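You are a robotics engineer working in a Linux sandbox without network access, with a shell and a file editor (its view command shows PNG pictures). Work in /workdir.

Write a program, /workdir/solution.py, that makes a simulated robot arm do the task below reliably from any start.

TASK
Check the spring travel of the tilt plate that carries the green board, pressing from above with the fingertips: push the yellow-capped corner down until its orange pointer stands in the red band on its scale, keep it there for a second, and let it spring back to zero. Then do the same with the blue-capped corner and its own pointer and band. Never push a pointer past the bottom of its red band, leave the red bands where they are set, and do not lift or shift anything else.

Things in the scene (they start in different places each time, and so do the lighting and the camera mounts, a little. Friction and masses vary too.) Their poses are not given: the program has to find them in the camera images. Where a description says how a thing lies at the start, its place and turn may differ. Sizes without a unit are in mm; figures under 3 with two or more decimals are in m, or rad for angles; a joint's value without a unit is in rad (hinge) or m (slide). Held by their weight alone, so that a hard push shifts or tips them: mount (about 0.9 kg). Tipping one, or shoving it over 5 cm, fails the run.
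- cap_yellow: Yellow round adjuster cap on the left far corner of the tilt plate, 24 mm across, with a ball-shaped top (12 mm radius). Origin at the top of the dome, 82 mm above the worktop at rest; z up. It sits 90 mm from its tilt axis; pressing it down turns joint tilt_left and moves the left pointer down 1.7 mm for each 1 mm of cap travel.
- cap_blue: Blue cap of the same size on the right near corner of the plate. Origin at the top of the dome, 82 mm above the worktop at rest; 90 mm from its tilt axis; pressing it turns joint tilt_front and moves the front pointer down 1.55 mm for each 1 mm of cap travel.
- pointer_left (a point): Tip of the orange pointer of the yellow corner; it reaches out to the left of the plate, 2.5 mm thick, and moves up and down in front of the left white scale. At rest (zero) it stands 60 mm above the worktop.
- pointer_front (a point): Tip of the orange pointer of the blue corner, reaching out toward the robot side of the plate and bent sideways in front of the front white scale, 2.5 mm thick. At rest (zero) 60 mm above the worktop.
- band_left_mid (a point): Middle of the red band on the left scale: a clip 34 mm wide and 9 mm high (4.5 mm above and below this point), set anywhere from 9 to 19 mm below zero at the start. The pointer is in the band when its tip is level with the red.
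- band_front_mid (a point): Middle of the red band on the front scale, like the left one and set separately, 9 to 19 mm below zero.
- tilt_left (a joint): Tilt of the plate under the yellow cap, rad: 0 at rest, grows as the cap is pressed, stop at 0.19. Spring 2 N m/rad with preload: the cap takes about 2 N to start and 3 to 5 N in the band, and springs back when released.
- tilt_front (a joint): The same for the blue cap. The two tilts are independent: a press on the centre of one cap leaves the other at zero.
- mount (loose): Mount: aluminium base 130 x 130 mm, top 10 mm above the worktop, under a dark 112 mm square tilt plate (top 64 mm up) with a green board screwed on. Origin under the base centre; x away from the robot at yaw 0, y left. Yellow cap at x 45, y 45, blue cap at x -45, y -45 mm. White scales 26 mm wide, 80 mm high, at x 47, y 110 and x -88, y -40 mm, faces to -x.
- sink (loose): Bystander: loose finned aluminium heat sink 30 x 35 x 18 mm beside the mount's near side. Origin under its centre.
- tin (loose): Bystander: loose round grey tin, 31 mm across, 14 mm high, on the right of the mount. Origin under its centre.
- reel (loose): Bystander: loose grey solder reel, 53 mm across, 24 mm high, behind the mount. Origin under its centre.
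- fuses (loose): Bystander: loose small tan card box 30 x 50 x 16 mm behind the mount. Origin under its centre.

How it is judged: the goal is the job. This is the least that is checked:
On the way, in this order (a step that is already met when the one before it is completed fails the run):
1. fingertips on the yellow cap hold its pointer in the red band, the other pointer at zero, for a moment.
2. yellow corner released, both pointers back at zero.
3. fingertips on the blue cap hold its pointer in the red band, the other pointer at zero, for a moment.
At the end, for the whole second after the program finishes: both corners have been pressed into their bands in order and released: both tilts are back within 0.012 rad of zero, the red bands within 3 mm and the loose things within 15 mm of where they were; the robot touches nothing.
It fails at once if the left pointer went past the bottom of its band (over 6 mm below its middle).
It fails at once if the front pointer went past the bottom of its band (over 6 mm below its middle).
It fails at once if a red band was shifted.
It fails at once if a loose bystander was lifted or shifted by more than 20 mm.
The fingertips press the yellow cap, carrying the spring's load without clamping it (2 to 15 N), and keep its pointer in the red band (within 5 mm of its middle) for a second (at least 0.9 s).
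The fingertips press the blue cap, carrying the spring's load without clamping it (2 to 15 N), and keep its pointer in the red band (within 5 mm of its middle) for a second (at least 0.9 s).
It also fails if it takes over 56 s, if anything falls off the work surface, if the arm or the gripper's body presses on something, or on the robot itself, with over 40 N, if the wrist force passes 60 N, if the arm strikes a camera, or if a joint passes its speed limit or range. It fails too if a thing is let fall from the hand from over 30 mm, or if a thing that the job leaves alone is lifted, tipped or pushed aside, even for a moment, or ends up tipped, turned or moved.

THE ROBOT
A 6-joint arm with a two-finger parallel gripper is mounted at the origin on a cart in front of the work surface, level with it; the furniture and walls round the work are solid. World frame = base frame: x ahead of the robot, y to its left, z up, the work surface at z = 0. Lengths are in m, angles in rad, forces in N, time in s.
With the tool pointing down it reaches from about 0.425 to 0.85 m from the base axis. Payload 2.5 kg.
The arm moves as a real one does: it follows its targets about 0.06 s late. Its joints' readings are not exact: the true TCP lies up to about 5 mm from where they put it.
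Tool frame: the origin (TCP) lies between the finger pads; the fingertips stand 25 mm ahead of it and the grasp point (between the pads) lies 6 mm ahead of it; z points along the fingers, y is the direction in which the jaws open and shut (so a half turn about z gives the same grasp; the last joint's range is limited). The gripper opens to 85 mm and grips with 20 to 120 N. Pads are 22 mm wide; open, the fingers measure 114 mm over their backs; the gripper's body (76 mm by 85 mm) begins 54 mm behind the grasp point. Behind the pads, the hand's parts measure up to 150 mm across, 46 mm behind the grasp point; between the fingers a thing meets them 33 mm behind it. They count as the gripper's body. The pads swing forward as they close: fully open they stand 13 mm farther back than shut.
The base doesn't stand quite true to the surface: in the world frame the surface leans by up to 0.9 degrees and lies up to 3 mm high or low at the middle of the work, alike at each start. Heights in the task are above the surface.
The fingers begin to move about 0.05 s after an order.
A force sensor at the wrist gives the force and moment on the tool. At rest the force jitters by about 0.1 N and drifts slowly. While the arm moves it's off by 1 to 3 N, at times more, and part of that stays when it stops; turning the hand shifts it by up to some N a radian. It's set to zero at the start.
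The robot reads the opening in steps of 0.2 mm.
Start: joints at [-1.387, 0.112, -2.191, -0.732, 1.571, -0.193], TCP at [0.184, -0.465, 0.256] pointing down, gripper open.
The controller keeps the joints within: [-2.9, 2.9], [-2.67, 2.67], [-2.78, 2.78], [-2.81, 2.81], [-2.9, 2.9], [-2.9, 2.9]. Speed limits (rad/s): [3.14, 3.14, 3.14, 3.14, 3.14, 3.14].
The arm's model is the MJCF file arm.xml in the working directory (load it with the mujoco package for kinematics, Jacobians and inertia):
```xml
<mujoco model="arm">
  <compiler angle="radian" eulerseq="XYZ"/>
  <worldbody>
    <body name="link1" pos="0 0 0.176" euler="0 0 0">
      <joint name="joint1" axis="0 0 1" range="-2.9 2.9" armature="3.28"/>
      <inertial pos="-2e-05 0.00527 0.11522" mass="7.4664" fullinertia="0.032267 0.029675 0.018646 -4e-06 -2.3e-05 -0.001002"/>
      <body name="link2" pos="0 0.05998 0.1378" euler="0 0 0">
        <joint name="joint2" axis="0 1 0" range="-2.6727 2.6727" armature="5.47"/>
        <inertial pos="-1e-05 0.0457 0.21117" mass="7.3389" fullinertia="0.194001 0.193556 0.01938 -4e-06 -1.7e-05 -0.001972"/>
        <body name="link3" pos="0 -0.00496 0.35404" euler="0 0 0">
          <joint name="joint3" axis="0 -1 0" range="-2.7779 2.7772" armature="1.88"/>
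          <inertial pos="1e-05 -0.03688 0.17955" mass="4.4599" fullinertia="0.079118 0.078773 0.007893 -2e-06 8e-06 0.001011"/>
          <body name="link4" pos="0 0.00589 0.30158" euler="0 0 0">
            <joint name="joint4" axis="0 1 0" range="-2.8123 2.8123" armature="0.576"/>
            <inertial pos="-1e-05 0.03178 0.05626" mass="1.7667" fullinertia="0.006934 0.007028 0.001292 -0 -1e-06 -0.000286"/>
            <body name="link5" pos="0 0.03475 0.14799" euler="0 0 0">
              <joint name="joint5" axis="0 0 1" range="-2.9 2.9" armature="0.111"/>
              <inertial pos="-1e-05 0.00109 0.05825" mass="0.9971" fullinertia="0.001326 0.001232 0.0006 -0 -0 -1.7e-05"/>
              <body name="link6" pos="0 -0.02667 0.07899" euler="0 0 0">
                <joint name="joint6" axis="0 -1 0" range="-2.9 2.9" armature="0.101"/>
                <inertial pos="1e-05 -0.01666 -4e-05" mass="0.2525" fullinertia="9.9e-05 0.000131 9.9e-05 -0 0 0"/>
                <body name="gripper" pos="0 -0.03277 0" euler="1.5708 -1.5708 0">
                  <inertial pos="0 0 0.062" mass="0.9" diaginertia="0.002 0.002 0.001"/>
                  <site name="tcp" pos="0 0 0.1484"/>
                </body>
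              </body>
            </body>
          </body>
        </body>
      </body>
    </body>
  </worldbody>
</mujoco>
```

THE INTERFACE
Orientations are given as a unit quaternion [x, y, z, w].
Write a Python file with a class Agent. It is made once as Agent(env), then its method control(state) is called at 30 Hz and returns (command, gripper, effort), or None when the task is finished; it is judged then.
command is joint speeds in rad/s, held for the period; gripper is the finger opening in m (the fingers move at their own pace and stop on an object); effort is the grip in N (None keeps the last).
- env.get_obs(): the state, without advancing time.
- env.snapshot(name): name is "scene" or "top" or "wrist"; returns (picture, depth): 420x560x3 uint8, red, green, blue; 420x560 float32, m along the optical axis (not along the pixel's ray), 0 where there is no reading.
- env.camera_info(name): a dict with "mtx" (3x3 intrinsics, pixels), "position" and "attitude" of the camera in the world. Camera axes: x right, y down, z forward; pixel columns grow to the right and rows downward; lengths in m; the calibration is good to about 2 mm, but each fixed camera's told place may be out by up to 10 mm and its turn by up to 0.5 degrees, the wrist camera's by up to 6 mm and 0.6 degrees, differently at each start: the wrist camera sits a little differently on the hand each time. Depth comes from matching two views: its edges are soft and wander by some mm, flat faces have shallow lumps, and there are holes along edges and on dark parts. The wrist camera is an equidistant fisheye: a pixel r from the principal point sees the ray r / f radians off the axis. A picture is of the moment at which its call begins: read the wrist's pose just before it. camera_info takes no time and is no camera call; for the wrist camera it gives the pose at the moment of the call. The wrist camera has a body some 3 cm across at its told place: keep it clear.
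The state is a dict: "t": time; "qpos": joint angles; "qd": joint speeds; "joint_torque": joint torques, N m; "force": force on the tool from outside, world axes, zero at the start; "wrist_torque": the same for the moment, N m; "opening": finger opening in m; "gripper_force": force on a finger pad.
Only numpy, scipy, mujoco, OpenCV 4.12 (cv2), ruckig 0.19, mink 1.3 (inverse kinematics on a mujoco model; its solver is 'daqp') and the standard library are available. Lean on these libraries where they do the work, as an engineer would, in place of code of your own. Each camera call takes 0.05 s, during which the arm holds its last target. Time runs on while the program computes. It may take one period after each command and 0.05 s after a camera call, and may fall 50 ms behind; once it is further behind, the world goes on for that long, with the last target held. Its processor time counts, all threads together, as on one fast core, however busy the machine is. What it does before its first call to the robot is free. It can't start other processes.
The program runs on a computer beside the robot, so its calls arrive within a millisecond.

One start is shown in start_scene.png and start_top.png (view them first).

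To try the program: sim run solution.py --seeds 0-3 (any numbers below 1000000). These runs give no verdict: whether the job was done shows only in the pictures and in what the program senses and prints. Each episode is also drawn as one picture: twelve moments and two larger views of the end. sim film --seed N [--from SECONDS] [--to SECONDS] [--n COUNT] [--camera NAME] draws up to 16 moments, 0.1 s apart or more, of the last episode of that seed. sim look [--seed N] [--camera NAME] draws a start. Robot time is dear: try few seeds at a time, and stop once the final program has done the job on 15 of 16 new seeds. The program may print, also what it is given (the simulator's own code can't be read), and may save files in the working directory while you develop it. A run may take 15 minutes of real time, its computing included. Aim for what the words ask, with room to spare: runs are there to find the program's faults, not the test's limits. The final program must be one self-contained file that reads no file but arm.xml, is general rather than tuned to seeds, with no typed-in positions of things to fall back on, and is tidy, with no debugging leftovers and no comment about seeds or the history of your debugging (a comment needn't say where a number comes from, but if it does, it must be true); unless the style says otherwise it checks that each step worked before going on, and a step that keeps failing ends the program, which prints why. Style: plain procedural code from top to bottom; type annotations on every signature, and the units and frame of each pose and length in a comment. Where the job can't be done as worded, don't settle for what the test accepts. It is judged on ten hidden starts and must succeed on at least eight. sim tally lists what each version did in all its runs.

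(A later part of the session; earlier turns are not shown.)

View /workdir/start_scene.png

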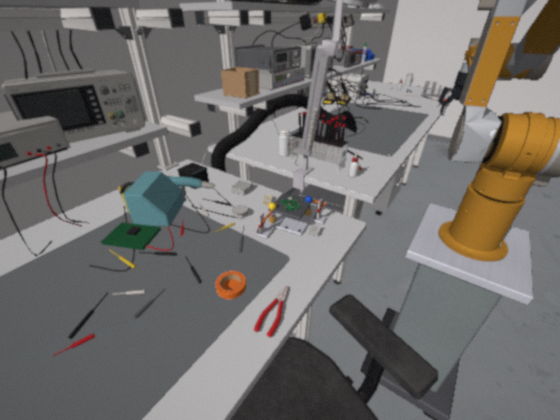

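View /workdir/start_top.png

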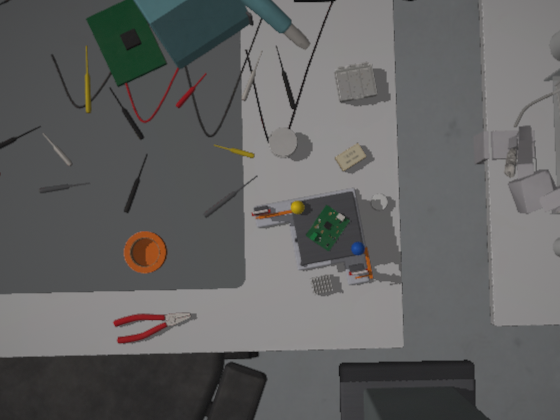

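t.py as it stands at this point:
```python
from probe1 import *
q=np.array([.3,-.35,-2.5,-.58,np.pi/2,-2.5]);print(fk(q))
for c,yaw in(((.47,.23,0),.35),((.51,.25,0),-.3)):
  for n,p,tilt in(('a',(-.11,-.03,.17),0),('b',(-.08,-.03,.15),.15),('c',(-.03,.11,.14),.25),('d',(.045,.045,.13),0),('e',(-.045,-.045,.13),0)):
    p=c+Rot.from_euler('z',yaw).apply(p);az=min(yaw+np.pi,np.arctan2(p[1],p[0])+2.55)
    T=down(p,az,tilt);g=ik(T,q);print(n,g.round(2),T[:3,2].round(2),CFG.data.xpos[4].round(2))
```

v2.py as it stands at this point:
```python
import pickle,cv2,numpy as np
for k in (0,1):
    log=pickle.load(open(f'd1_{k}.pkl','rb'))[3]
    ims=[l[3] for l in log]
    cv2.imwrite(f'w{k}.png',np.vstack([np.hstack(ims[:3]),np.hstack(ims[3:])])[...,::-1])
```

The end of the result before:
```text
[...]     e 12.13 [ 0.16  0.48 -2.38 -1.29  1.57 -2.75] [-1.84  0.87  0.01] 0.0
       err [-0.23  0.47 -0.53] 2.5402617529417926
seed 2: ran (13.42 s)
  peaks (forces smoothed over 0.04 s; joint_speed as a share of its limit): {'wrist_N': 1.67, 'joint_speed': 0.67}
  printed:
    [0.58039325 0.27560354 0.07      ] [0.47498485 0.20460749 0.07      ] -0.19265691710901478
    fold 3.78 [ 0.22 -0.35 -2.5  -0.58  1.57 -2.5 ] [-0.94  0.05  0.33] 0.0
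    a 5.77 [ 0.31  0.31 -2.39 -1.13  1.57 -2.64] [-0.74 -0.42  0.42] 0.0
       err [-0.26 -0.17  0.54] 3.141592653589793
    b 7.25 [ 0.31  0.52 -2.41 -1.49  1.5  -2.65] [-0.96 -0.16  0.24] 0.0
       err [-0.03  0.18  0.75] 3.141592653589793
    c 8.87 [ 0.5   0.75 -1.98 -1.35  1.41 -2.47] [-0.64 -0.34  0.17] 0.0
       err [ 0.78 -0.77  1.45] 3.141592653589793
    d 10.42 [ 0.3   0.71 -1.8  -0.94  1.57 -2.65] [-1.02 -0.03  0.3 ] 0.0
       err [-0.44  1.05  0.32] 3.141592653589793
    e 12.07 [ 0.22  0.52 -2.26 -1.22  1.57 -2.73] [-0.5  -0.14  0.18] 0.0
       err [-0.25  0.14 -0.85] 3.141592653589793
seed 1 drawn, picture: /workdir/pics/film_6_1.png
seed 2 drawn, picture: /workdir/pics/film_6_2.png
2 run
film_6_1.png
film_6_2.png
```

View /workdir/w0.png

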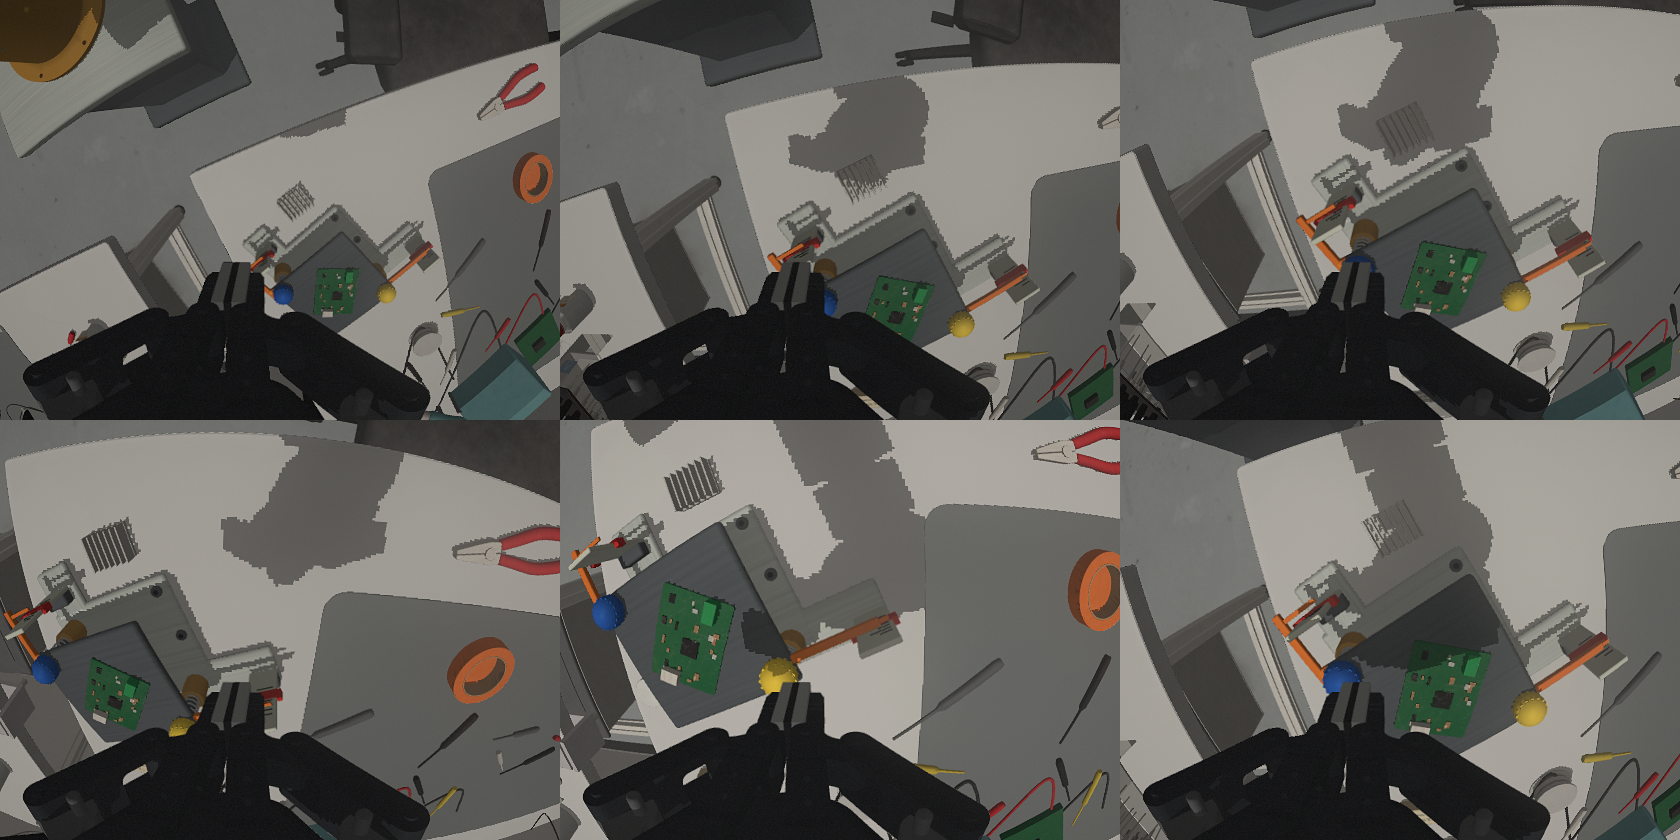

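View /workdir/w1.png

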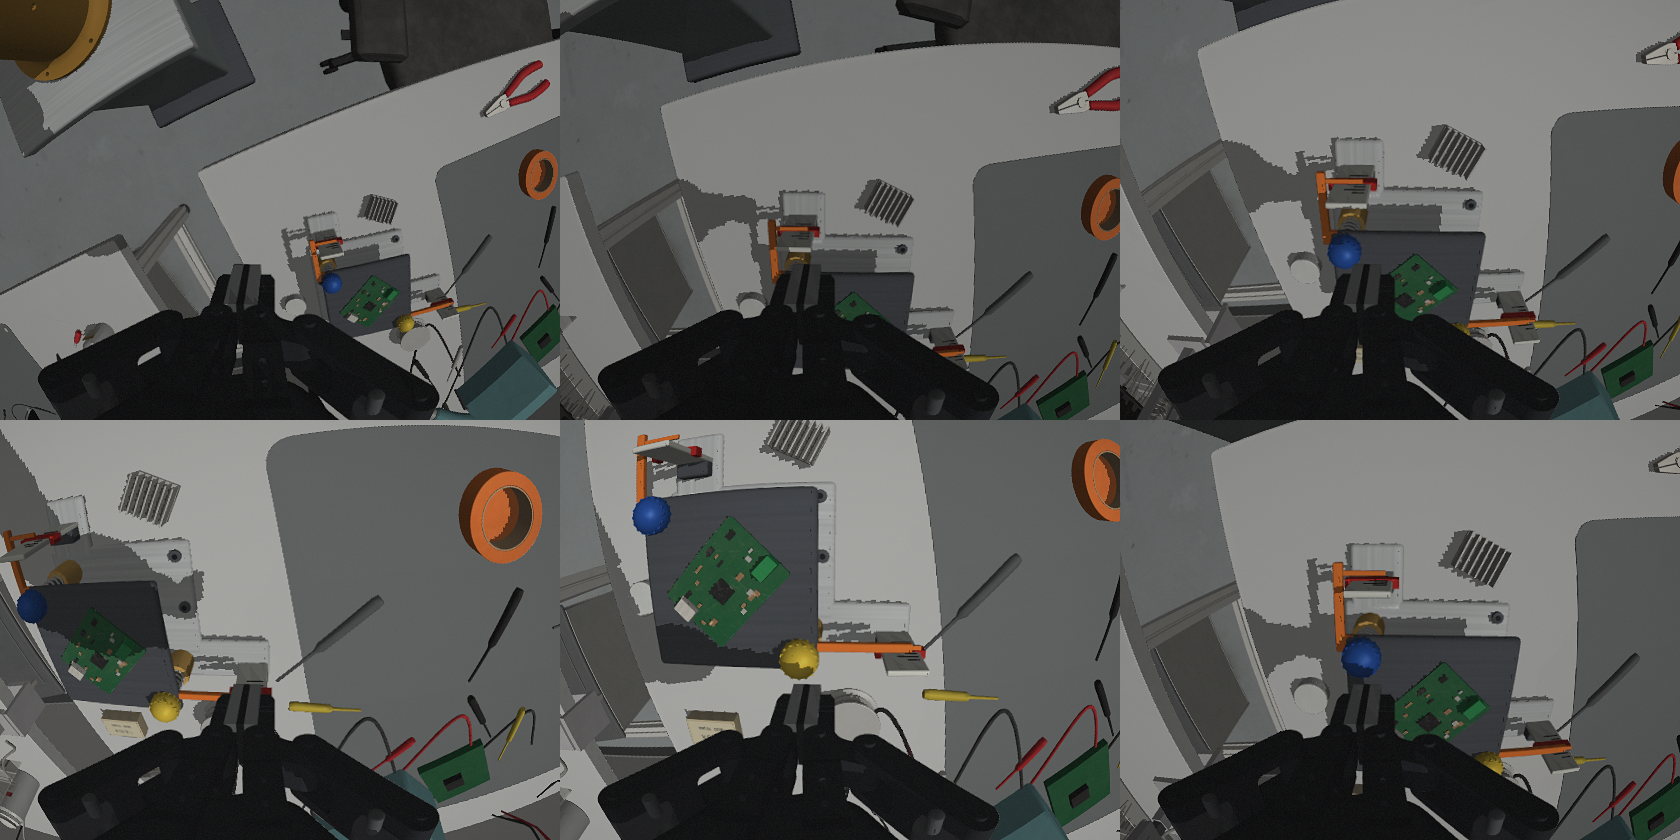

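```bash
cd /workdir; cat > v3.py <<'E'
import pickle,cv2,numpy as np
L=[pickle.load(open(f'd1_{k}.pkl','rb'))[3] for k in (0,1)]
def c(k,i,u,v): return cv2.resize(L[k][i][3][max(v-40,0):max(v-40,0)+80,max(u-45,0):max(u-45,0)+90],None,fx=6,fy=6,interpolation=0)
rows=[[c(0,1,450,280),c(0,2,455,250),c(0,4,310,210),c(0,5,470,225)],[c(0,1,240,245),c(0,2,210,210),c(0,3,35,190),c(0,5,190,195)],[c(1,2,390,315),c(1,4,330,230),c(1,5,425,330),c(1,0,430,305)],[c(1,1,235,230),c(1,2,225,185),c(1,4,110,35),c(1,5,245,160)]]
cv2.imwrite('a.png',np.vstack([np.hstack(r) for r in rows])[...,::-1])
E
python v3.py
```

View /workdir/a.png

View /workdir/pics/film_6_1.png

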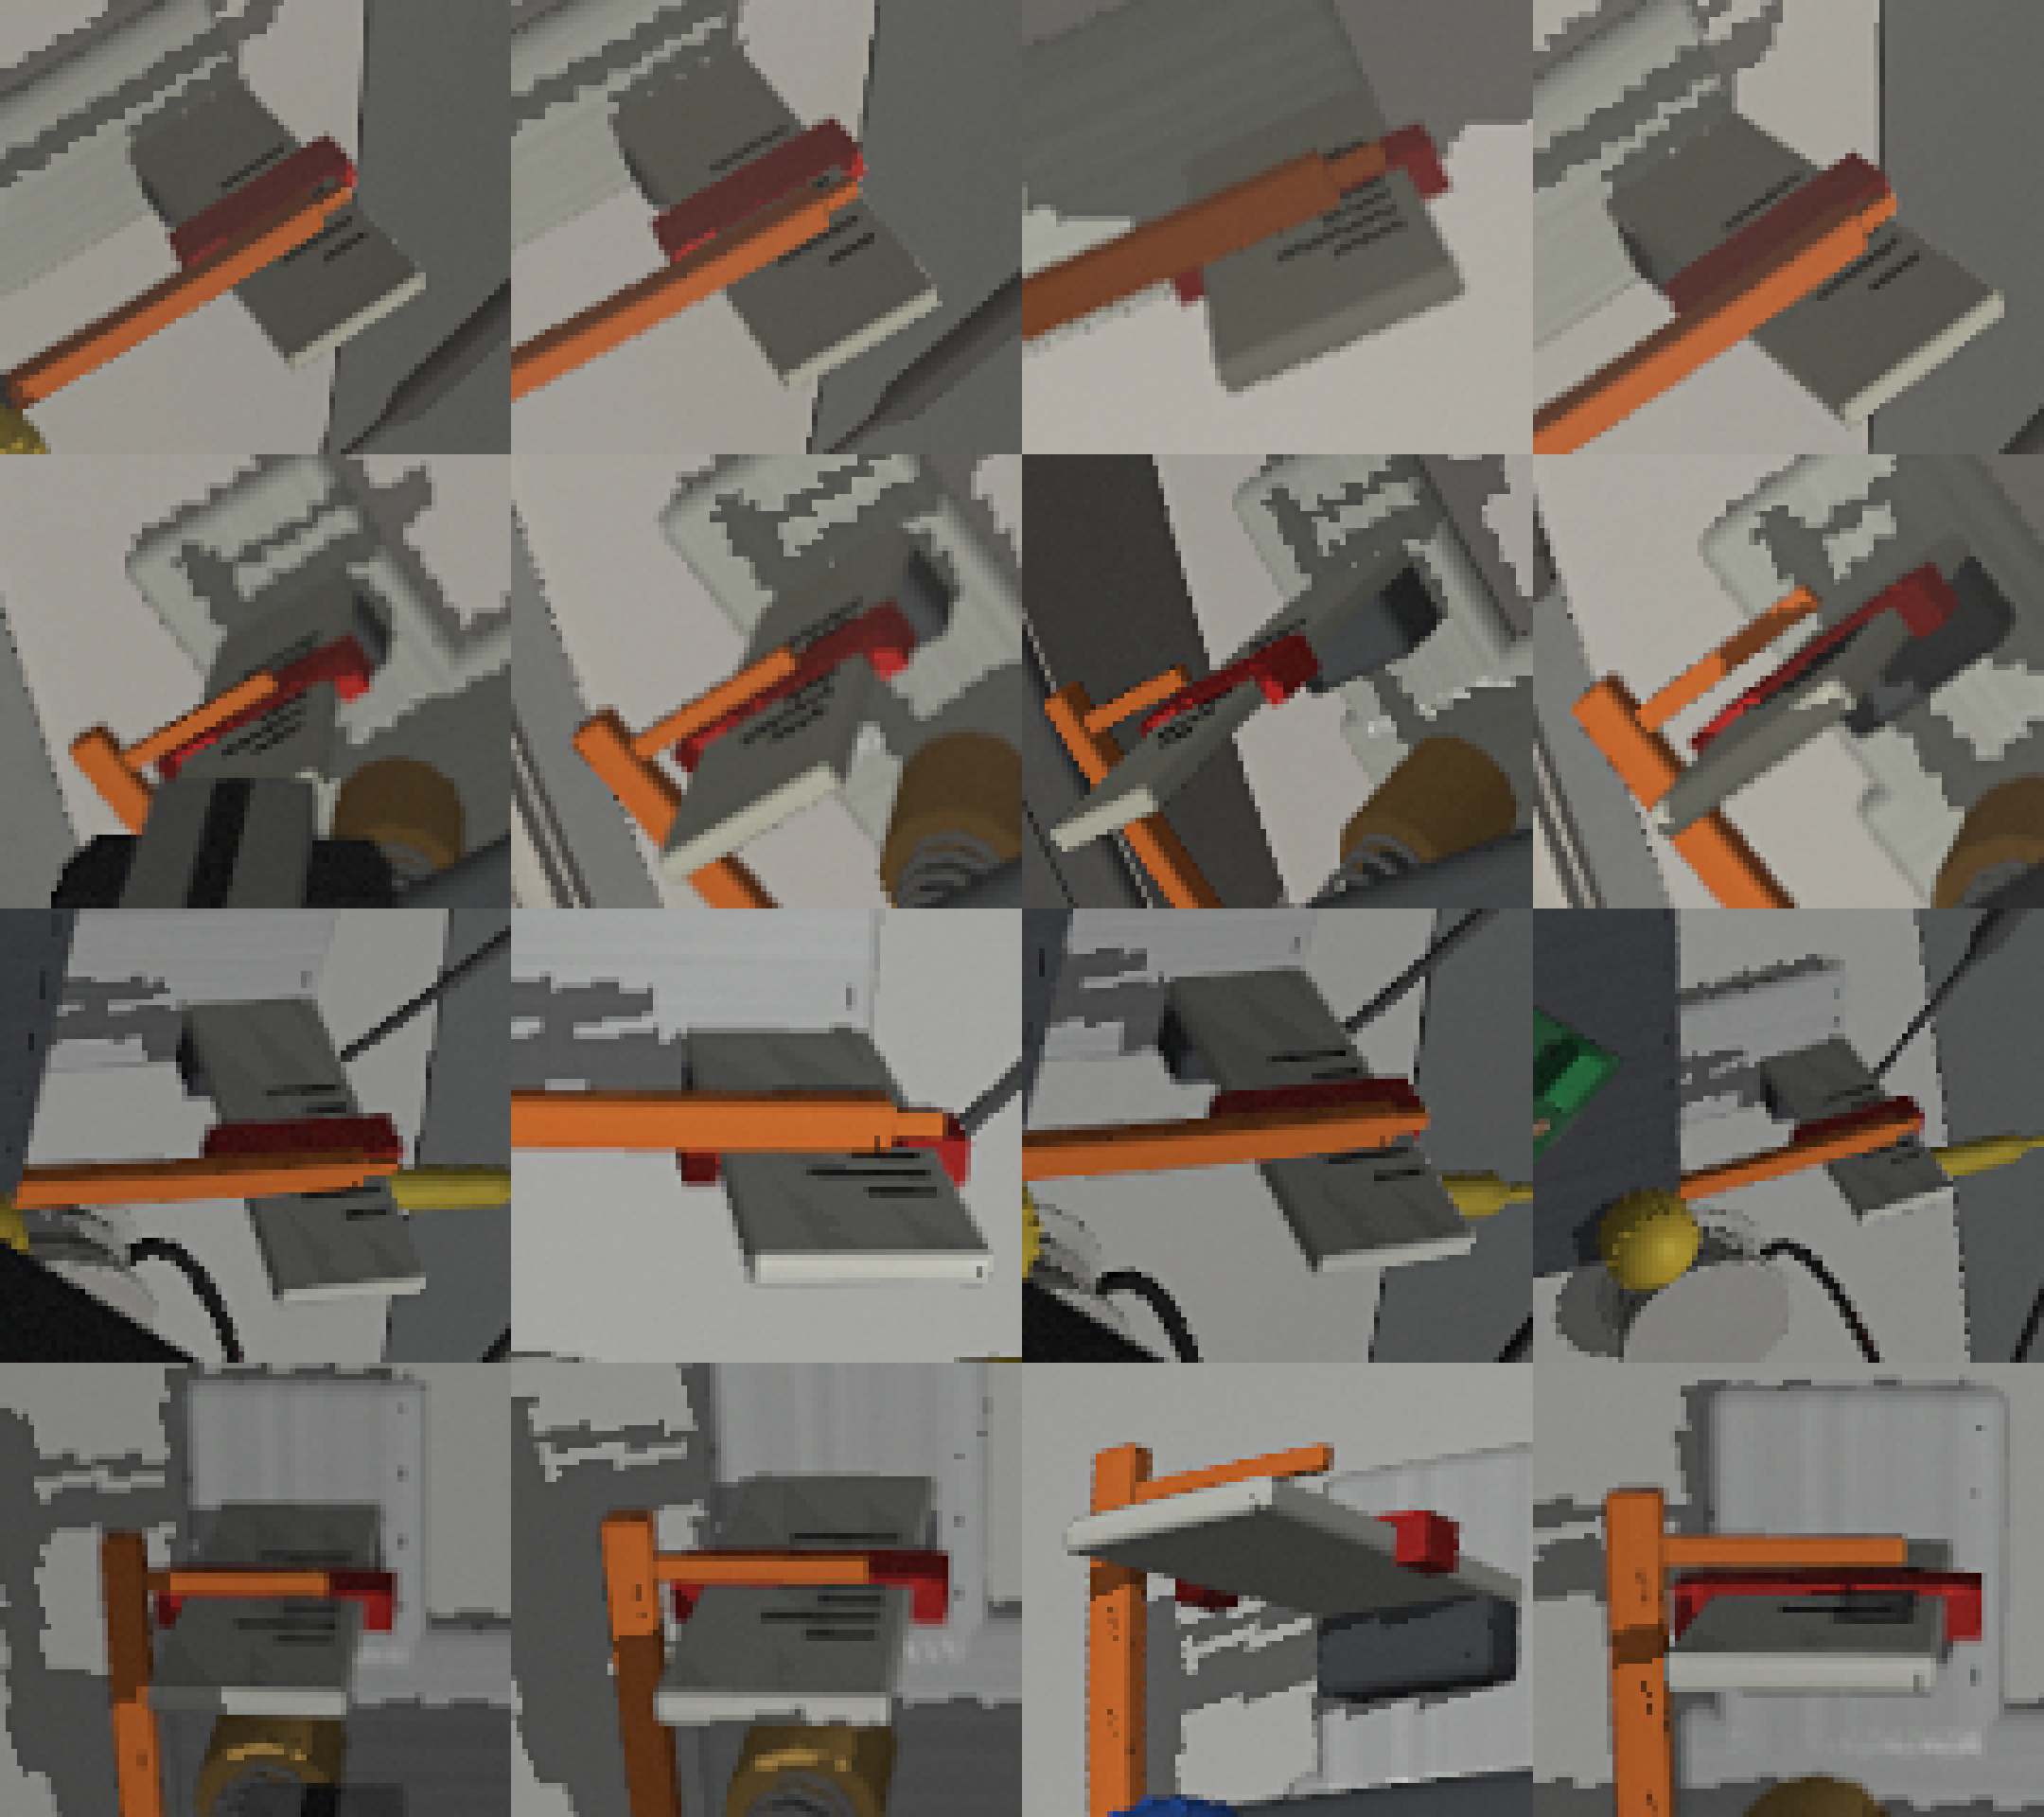

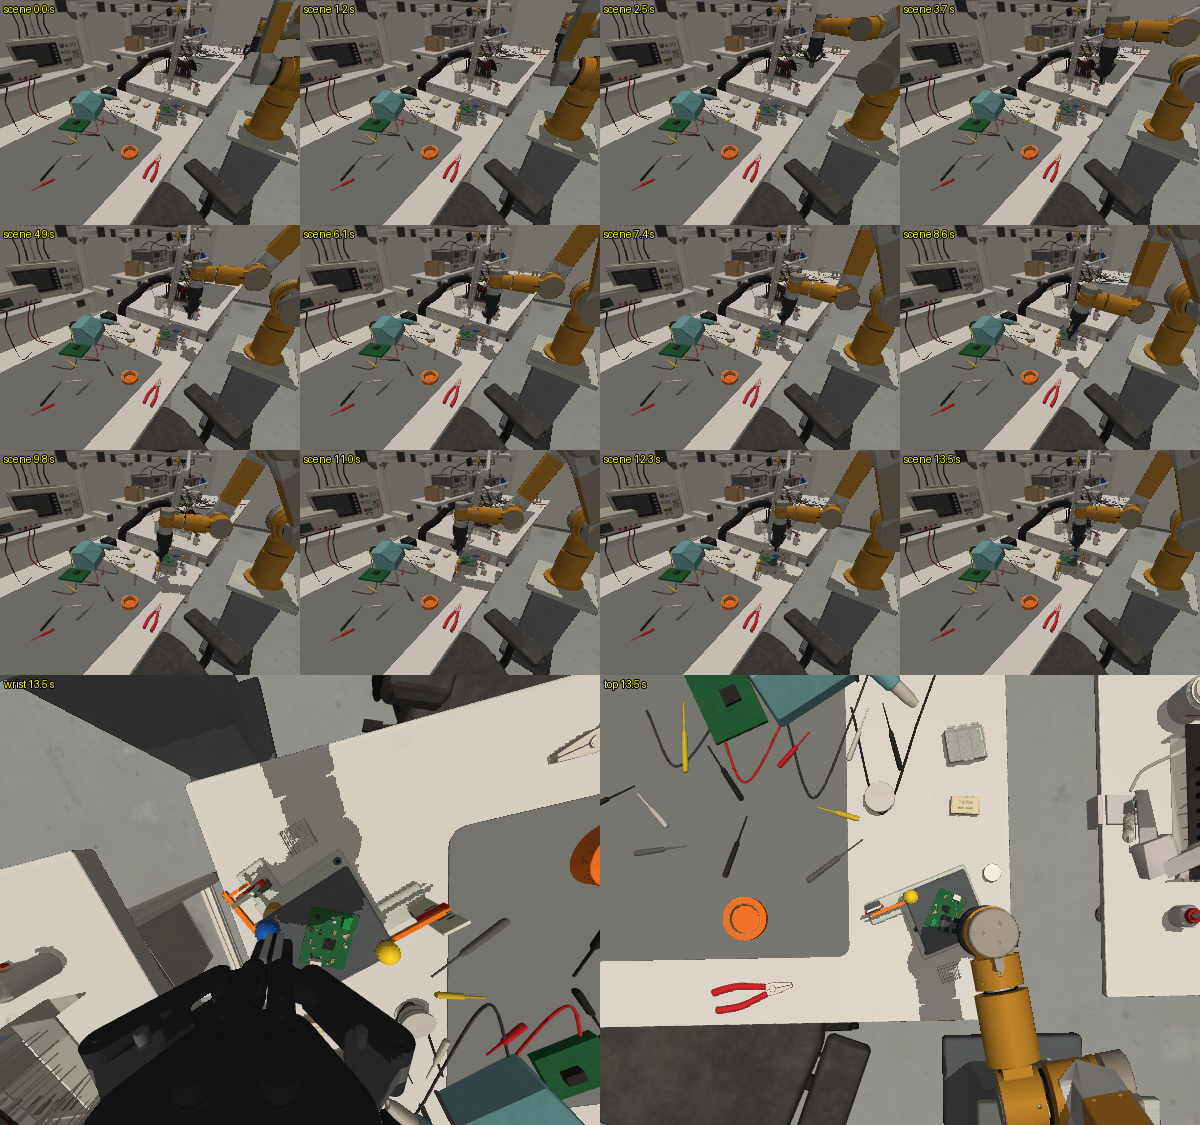

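```bash
cd /workdir; cat base.txt - > probe2.py <<'E'
CAM=np.array([.0837,.0152,-.1184])
def survey(c,daz,dist,z,tilt):
    az=np.arctan2(c[1],c[0])+np.radians(daz);T=down([0,0,0],az,tilt)
    T[:3,3]=c+[dist*np.cos(az),dist*np.sin(az),z]-T[:3,:3]@CAM;return T
V=(('a',(120,.24,.19,.8)),('b',(125,.215,.16,.85)),('c',(105,.24,.16,.9)))
def run(env):
    y,b=caps(env);c=(y+b)/2;c[2]=0;yaw=np.arctan2(*(y-b)[1::-1])-np.pi/4;print(y,b,yaw)
    M=Rot.from_euler('z',yaw);log=[]
    def snap(n):
        s=env.get_obs();i=env.camera_info('wrist');log.append((n,s,i)+tuple(env.snapshot('wrist')));print(n,round(s['t'],2),s['qpos'].round(2),s['force'].round(2),s['opening'])
    q=env.get_obs()['qpos'];f=np.array([q[0],-.35,-2.5,-.58,np.pi/2,-1.])
    yield from move(env,f,settle=1)
    f[0]=np.arctan2(c[1],c[0])+.1;f[5]=-1.7
    yield from move(env,f,settle=1)
    for n,a in V:
        yield from move(env,ik(survey(c,*a),env.get_obs()['qpos']),v=.8,settle=20);snap(n)
    for n,p,da in(('u',(.045,.045,.19),2.55),('d',(.045,.045,.125),2.55),('e',(-.045,-.045,.125),2.55)):
        p=c+M.apply(p);az=min(yaw+np.pi,np.arctan2(p[1],p[0])+da)
        T=down(p,az);g=ik(T,env.get_obs()['qpos'])
        yield from move(env,g,v=.8,settle=20);snap(n)
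    pickle.dump((y,b,yaw,log),open('d2_%d.pkl'%len(glob.glob('d2_*')),'wb'))
E
cat > t.py <<'E'
from probe2 import *
for c in((.46,.21,0),(.54,.26,0)):
  q=np.array([.5,-.35,-2.5,-.58,np.pi/2,-1.7])
  for n,a in V:
    T=survey(np.array(c),*a);g=ik(T,q);print(n,g.round(2),T[:3,3].round(3),CFG.data.xpos[4].round(2), min(fk(q+(g-q)*s)[2,3] for s in np.linspace(0,1,20)));q=g
E
python t.py && sim run probe2.py --seeds 3-5; sed -i 's/d1_/d2_/;s/(0,1)/(0,1,2)/' v2.py; python v2.py
```

View /workdir/w0.png

View /workdir/w1.png

```text
a [ 0.71  0.84 -2.54 -2.06  0.8  -1.92] [0.372 0.254 0.168] [0.11 0.17 0.26] 0.1675526285099681
b [ 0.64  1.15 -2.47 -2.46  0.8  -2.14] [0.391 0.233 0.145] [0.11 0.16 0.19] 0.14474030464115373
c [ 0.76  0.64 -2.36 -1.34  0.67 -1.46] [0.388 0.274 0.152] [0.14 0.22 0.3 ] 0.13718778785717367
a [ 0.68  0.85 -2.24 -1.81  0.81 -1.98] [0.452 0.302 0.168] [0.18 0.22 0.25] 0.1675526304188369
b [ 0.62  1.07 -2.19 -2.14  0.82 -2.19] [0.471 0.281 0.145] [0.19 0.21 0.18] 0.14474016152106203
c [ 0.72  0.76 -2.06 -1.23  0.67 -1.55] [0.466 0.322 0.152] [0.21 0.27 0.28] 0.1401539881611925
seed 3: ran (17.25 s)
  peaks (forces smoothed over 0.04 s; joint_speed as a share of its limit): {'wrist_N': 2.01, 'joint_speed': 0.4}
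  printed:
    [0.56140482 0.27244758 0.07      ] [0.48391332 0.17164634 0.07      ] 0.13000126533848166
    a 6.22 [ 0.64  0.83 -2.35 -1.89  0.81 -1.96] [-0.61 -0.63  0.06] 0.0
    b 7.9 [ 0.59  1.08 -2.28 -2.24  0.82 -2.17] [-0.49 -0.71  0.16] 0.0
    c 10.32 [ 0.69  0.72 -2.17 -1.28  0.67 -1.52] [-0.52 -0.74 -0.02] 0.0
    u 12.67 [ 0.3   0.54 -1.84 -0.81  1.57 -2.7 ] [-0.28 -0.64 -0.1 ] 0.0
    d 14.15 [ 0.3   0.69 -1.88 -1.    1.57 -2.7 ] [-0.49 -0.67  0.  ] 0.0
    e 15.9 [ 0.15  0.54 -2.28 -1.24  1.57 -2.74] [-0.16 -0.67 -0.1 ] 0.0
seed 4: ran (17.45 s)
  peaks (forces smoothed over 0.04 s; joint_speed as a share of its limit): {'wrist_N': 1.95, 'joint_speed': 0.4}
  printed:
    [0.56109224 0.27999837 0.07      ] [0.45735861 0.20870957 0.07      ] -0.18329461079173104
    a 6.32 [ 0.69  0.83 -2.36 -1.9   0.81 -1.96] [ 0.84  1.4  -0.19] 0.0
    b 8.0 [ 0.63  1.09 -2.29 -2.25  0.82 -2.17] [ 0.85  1.74 -0.31] 0.0
    c 10.45 [ 0.74  0.71 -2.18 -1.28  0.67 -1.52] [ 0.98  1.39 -0.23] 0.0
    u 12.8 [ 0.31  0.55 -1.83 -0.81  1.57 -2.65] [0.84 1.38 0.13] 0.0
    d 14.28 [ 0.31  0.7  -1.86 -0.99  1.57 -2.65] [ 0.73  1.33 -0.08] 0.0
    e 16.1 [ 0.24  0.52 -2.32 -1.27  1.57 -2.72] [0.65 1.26 0.24] 0.0
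seed 5: ran (17.45 s)
  peaks (forces smoothed over 0.04 s; joint_speed as a share of its limit): {'wrist_N': 1.95, 'joint_speed': 0.4}
  printed:
    [0.54561006 0.3035099  0.07      ] [0.44821392 0.22294515 0.07      ] -0.09429871763666808
    a 6.35 [ 0.73  0.83 -2.37 -1.9   0.81 -1.96] [ 0.01 -0.7  -0.03] 0.0
    b 8.03 [ 0.68  1.09 -2.3  -2.25  0.82 -2.17] [-0.3  -0.46  0.01] 0.0
    c 10.48 [ 0.78  0.71 -2.18 -1.28  0.67 -1.52] [-0.06 -0.37 -0.02] 0.0
    u 12.83 [ 0.35  0.54 -1.84 -0.81  1.57 -2.69] [ 0.99 -0.94  0.13] 0.0
    d 14.32 [ 0.35  0.69 -1.87 -1.    1.57 -2.69] [ 1.2  -1.    0.12] 0.0
    e 16.1 [ 0.27  0.52 -2.32 -1.27  1.57 -2.74] [ 1.06 -1.01  0.34] 0.0
seed 3 drawn, picture: /workdir/pics/film_9_3.png
seed 4 drawn, picture: /workdir/pics/film_9_4.png
seed 5 drawn, picture: /workdir/pics/film_9_5.png
3 run
```

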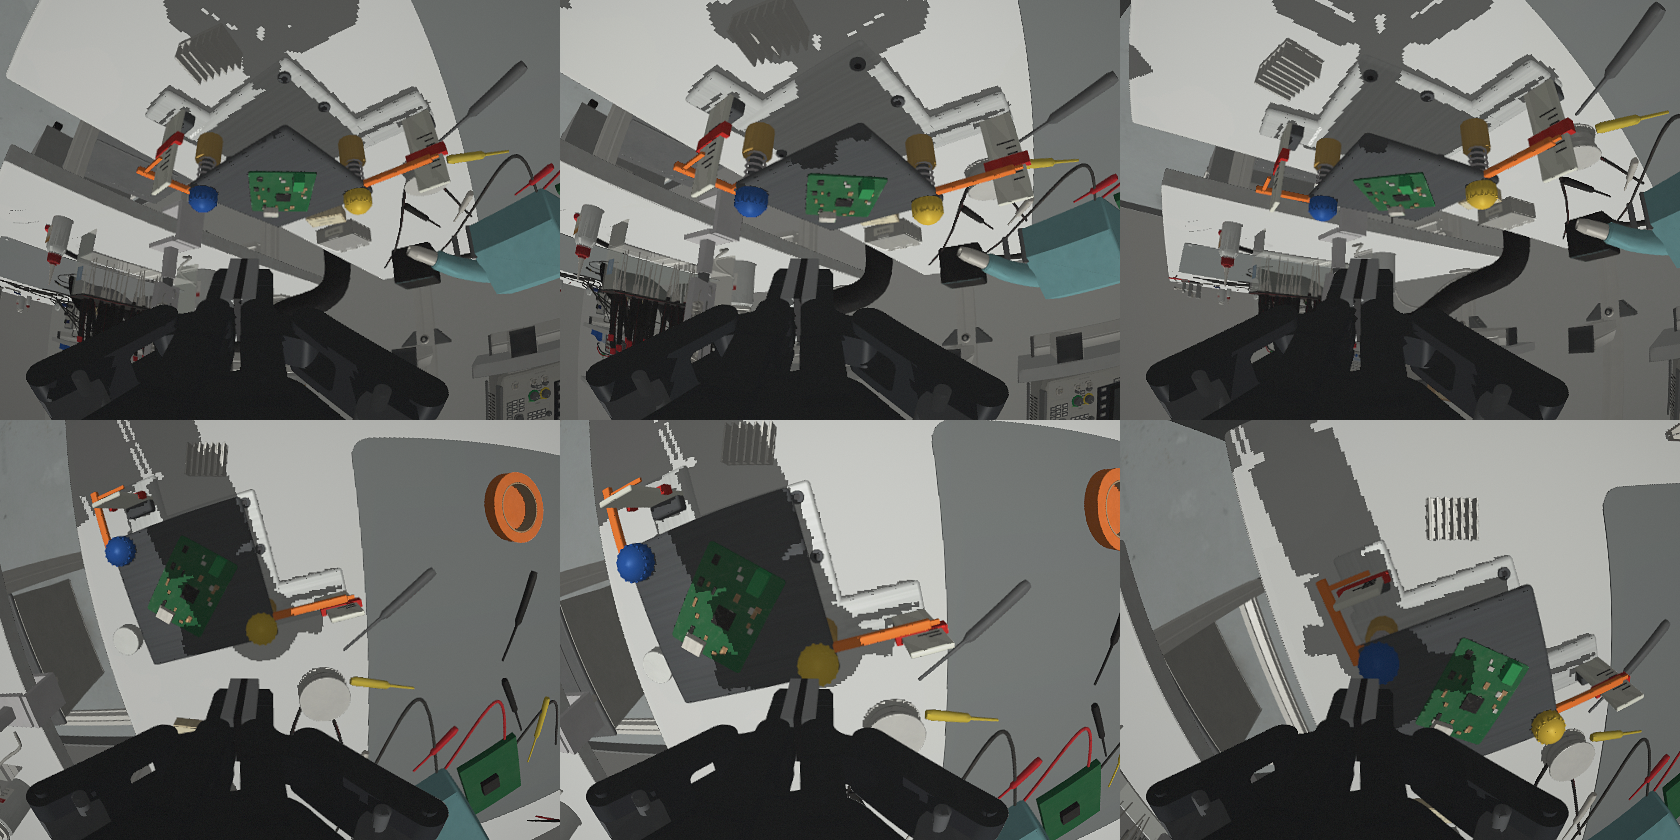

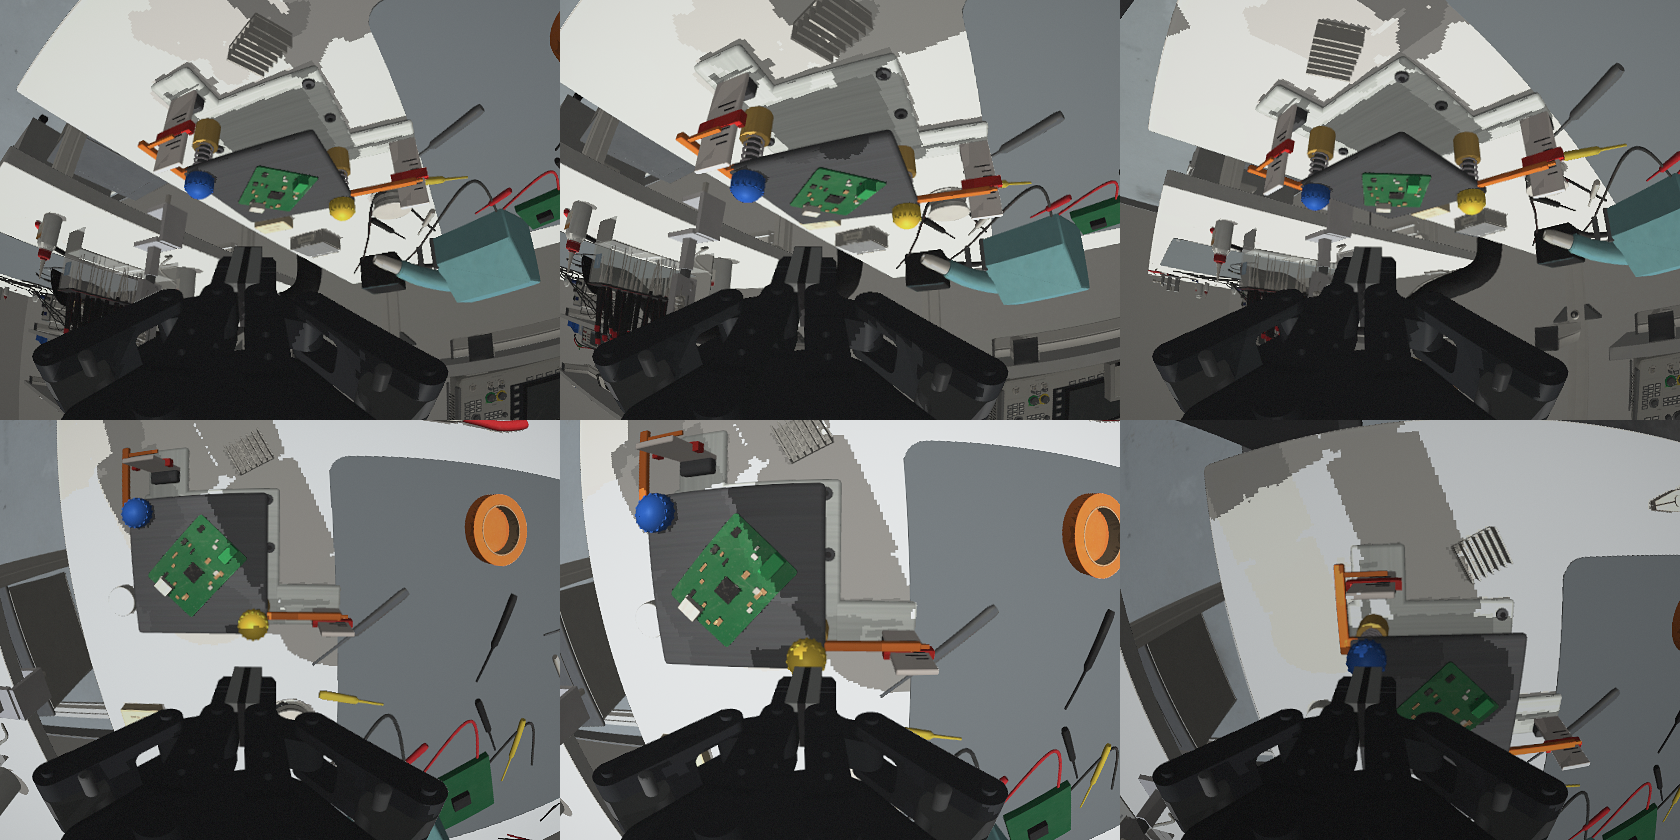

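```bash
cd /workdir; cat > v3.py <<'E'
import pickle,cv2,numpy as np
L=[pickle.load(open(f'd2_{k}.pkl','rb'))[3] for k in (0,1,2)]
def c(k,i,u,v): return cv2.resize(L[k][i][3][max(v-45,0):max(v-45,0)+90,max(u-55,0):max(u-55,0)+110],None,fx=6,fy=6,interpolation=0)
def dd(k,i,u,v):
    d=L[k][i][4];x=cv2.applyColorMap((np.clip((d-.12)/.08,0,1)*255).astype(np.uint8),cv2.COLORMAP_TURBO)[...,::-1].copy();x[d==0]=0
    return cv2.resize(x[v-45:v+45,u-55:u+55],None,fx=6,fy=6,interpolation=0)
rows=[[c(0,1,160,170),c(0,1,420,180),c(0,2,410,160)],[c(1,1,160,160),c(1,4,260,240),c(1,5,240,200)],[c(0,4,245,260),dd(0,4,245,260),c(1,1,245,260)]]
cv2.imwrite('a.png',np.vstack([np.hstack(r) for r in rows])[...,::-1])
for k in range(3):
  h=np.concatenate([cv2.cvtColor(l[3][:260,80:480],cv2.COLOR_RGB2HSV).reshape(-1,3) for l in L[k]]);h=h[(h[:,1]>110)&(h[:,2]>35)]
  print({i:int(n) for i,n in enumerate(np.bincount(h[:,0])) if n>40})
print(L[0][4][4][256:290:2,236:256:2].round(4))
E
python v3.py
```

View /workdir/a.png

```text
{0: 673, 1: 1607, 2: 518, 3: 114, 8: 58, 9: 137, 10: 280, 11: 3374, 12: 3057, 13: 80, 14: 71, 19: 1367, 20: 3123, 21: 205, 22: 57, 23: 3238, 24: 912, 25: 411, 66: 75, 67: 369, 68: 2948, 69: 5701, 70: 3936, 71: 1380, 72: 404, 73: 101, 107: 80, 108: 1148, 109: 2812, 110: 401, 179: 60}
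{0: 824, 1: 1615, 2: 497, 3: 82, 7: 52, 8: 56, 9: 90, 10: 365, 11: 3737, 12: 1359, 13: 1186, 14: 702, 15: 161, 16: 224, 17: 44, 19: 1154, 20: 2518, 21: 161, 23: 1376, 24: 1705, 25: 433, 26: 256, 27: 103, 28: 109, 29: 53, 66: 71, 67: 1308, 68: 5666, 69: 6662, 70: 2404, 71: 488, 72: 149, 108: 312, 109: 3429, 110: 1130, 111: 116, 179: 191}
{0: 844, 1: 1814, 2: 306, 8: 59, 9: 431, 10: 2098, 11: 1748, 12: 1619, 13: 270, 14: 186, 15: 69, 18: 380, 19: 1783, 20: 1008, 21: 41, 22: 66, 23: 1888, 24: 1108, 25: 865, 26: 83, 67: 182, 68: 1907, 69: 4890, 70: 4642, 71: 1186, 72: 264, 73: 41, 108: 441, 109: 2147, 110: 1180, 111: 333, 112: 106, 179: 118}
[[0.1924 0.1949 0.1918 0.1801 0.1763 0.1739 0.1718 0.1714 0.1713 0.1738]
 [0.1586 0.     0.1581 0.1578 0.1554 0.1557 0.1538 0.1541 0.1547 0.1547]
 [0.1491 0.1485 0.1494 0.1495 0.1499 0.1486 0.1499 0.1499 0.1501 0.1493]
 [0.1471 0.148  0.1482 0.     0.1471 0.1475 0.1475 0.1474 0.1486 0.1481]
 [0.1469 0.1454 0.1465 0.1456 0.1468 0.1455 0.1474 0.1455 0.1466 0.1458]
 [0.1431 0.1448 0.1444 0.1444 0.1447 0.1435 0.1448 0.1442 0.1449 0.1439]
 [0.1421 0.1423 0.     0.1437 0.143  0.1432 0.143  0.1419 0.1429 0.1427]
 [0.1409 0.1408 0.1407 0.1419 0.1408 0.1404 0.1398 0.1397 0.1397 0.1403]
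 [0.1393 0.1394 0.1384 0.1381 0.139  0.1374 0.1384 0.1383 0.1393 0.1389]
 [0.1381 0.1368 0.1378 0.138  0.1366 0.1362 0.1368 0.1369 0.1362 0.1361]
 [0.1358 0.136  0.1352 0.1356 0.1365 0.1344 0.1339 0.133  0.1344 0.1348]
 [0.1342 0.1338 0.1332 0.1342 0.1335 0.1328 0.1334 0.1336 0.132  0.1331]
 [0.1335 0.1316 0.1321 0.1335 0.1318 0.1316 0.1325 0.132  0.132  0.1318]
 [0.1303 0.1307 0.1309 0.1313 0.13   0.1307 0.1308 0.131  0.1307 0.1306]
 [0.1292 0.1293 0.     0.     0.1296 0.1294 0.129  0.1292 0.1288 0.1299]
 [0.     0.     0.     0.     0.128  0.1282 0.     0.1275 0.1303 0.1289]
 [0.     0.     0.     0.1259 0.1262 0.1273 0.1265 0.1266 0.1263 0.1262]]
```

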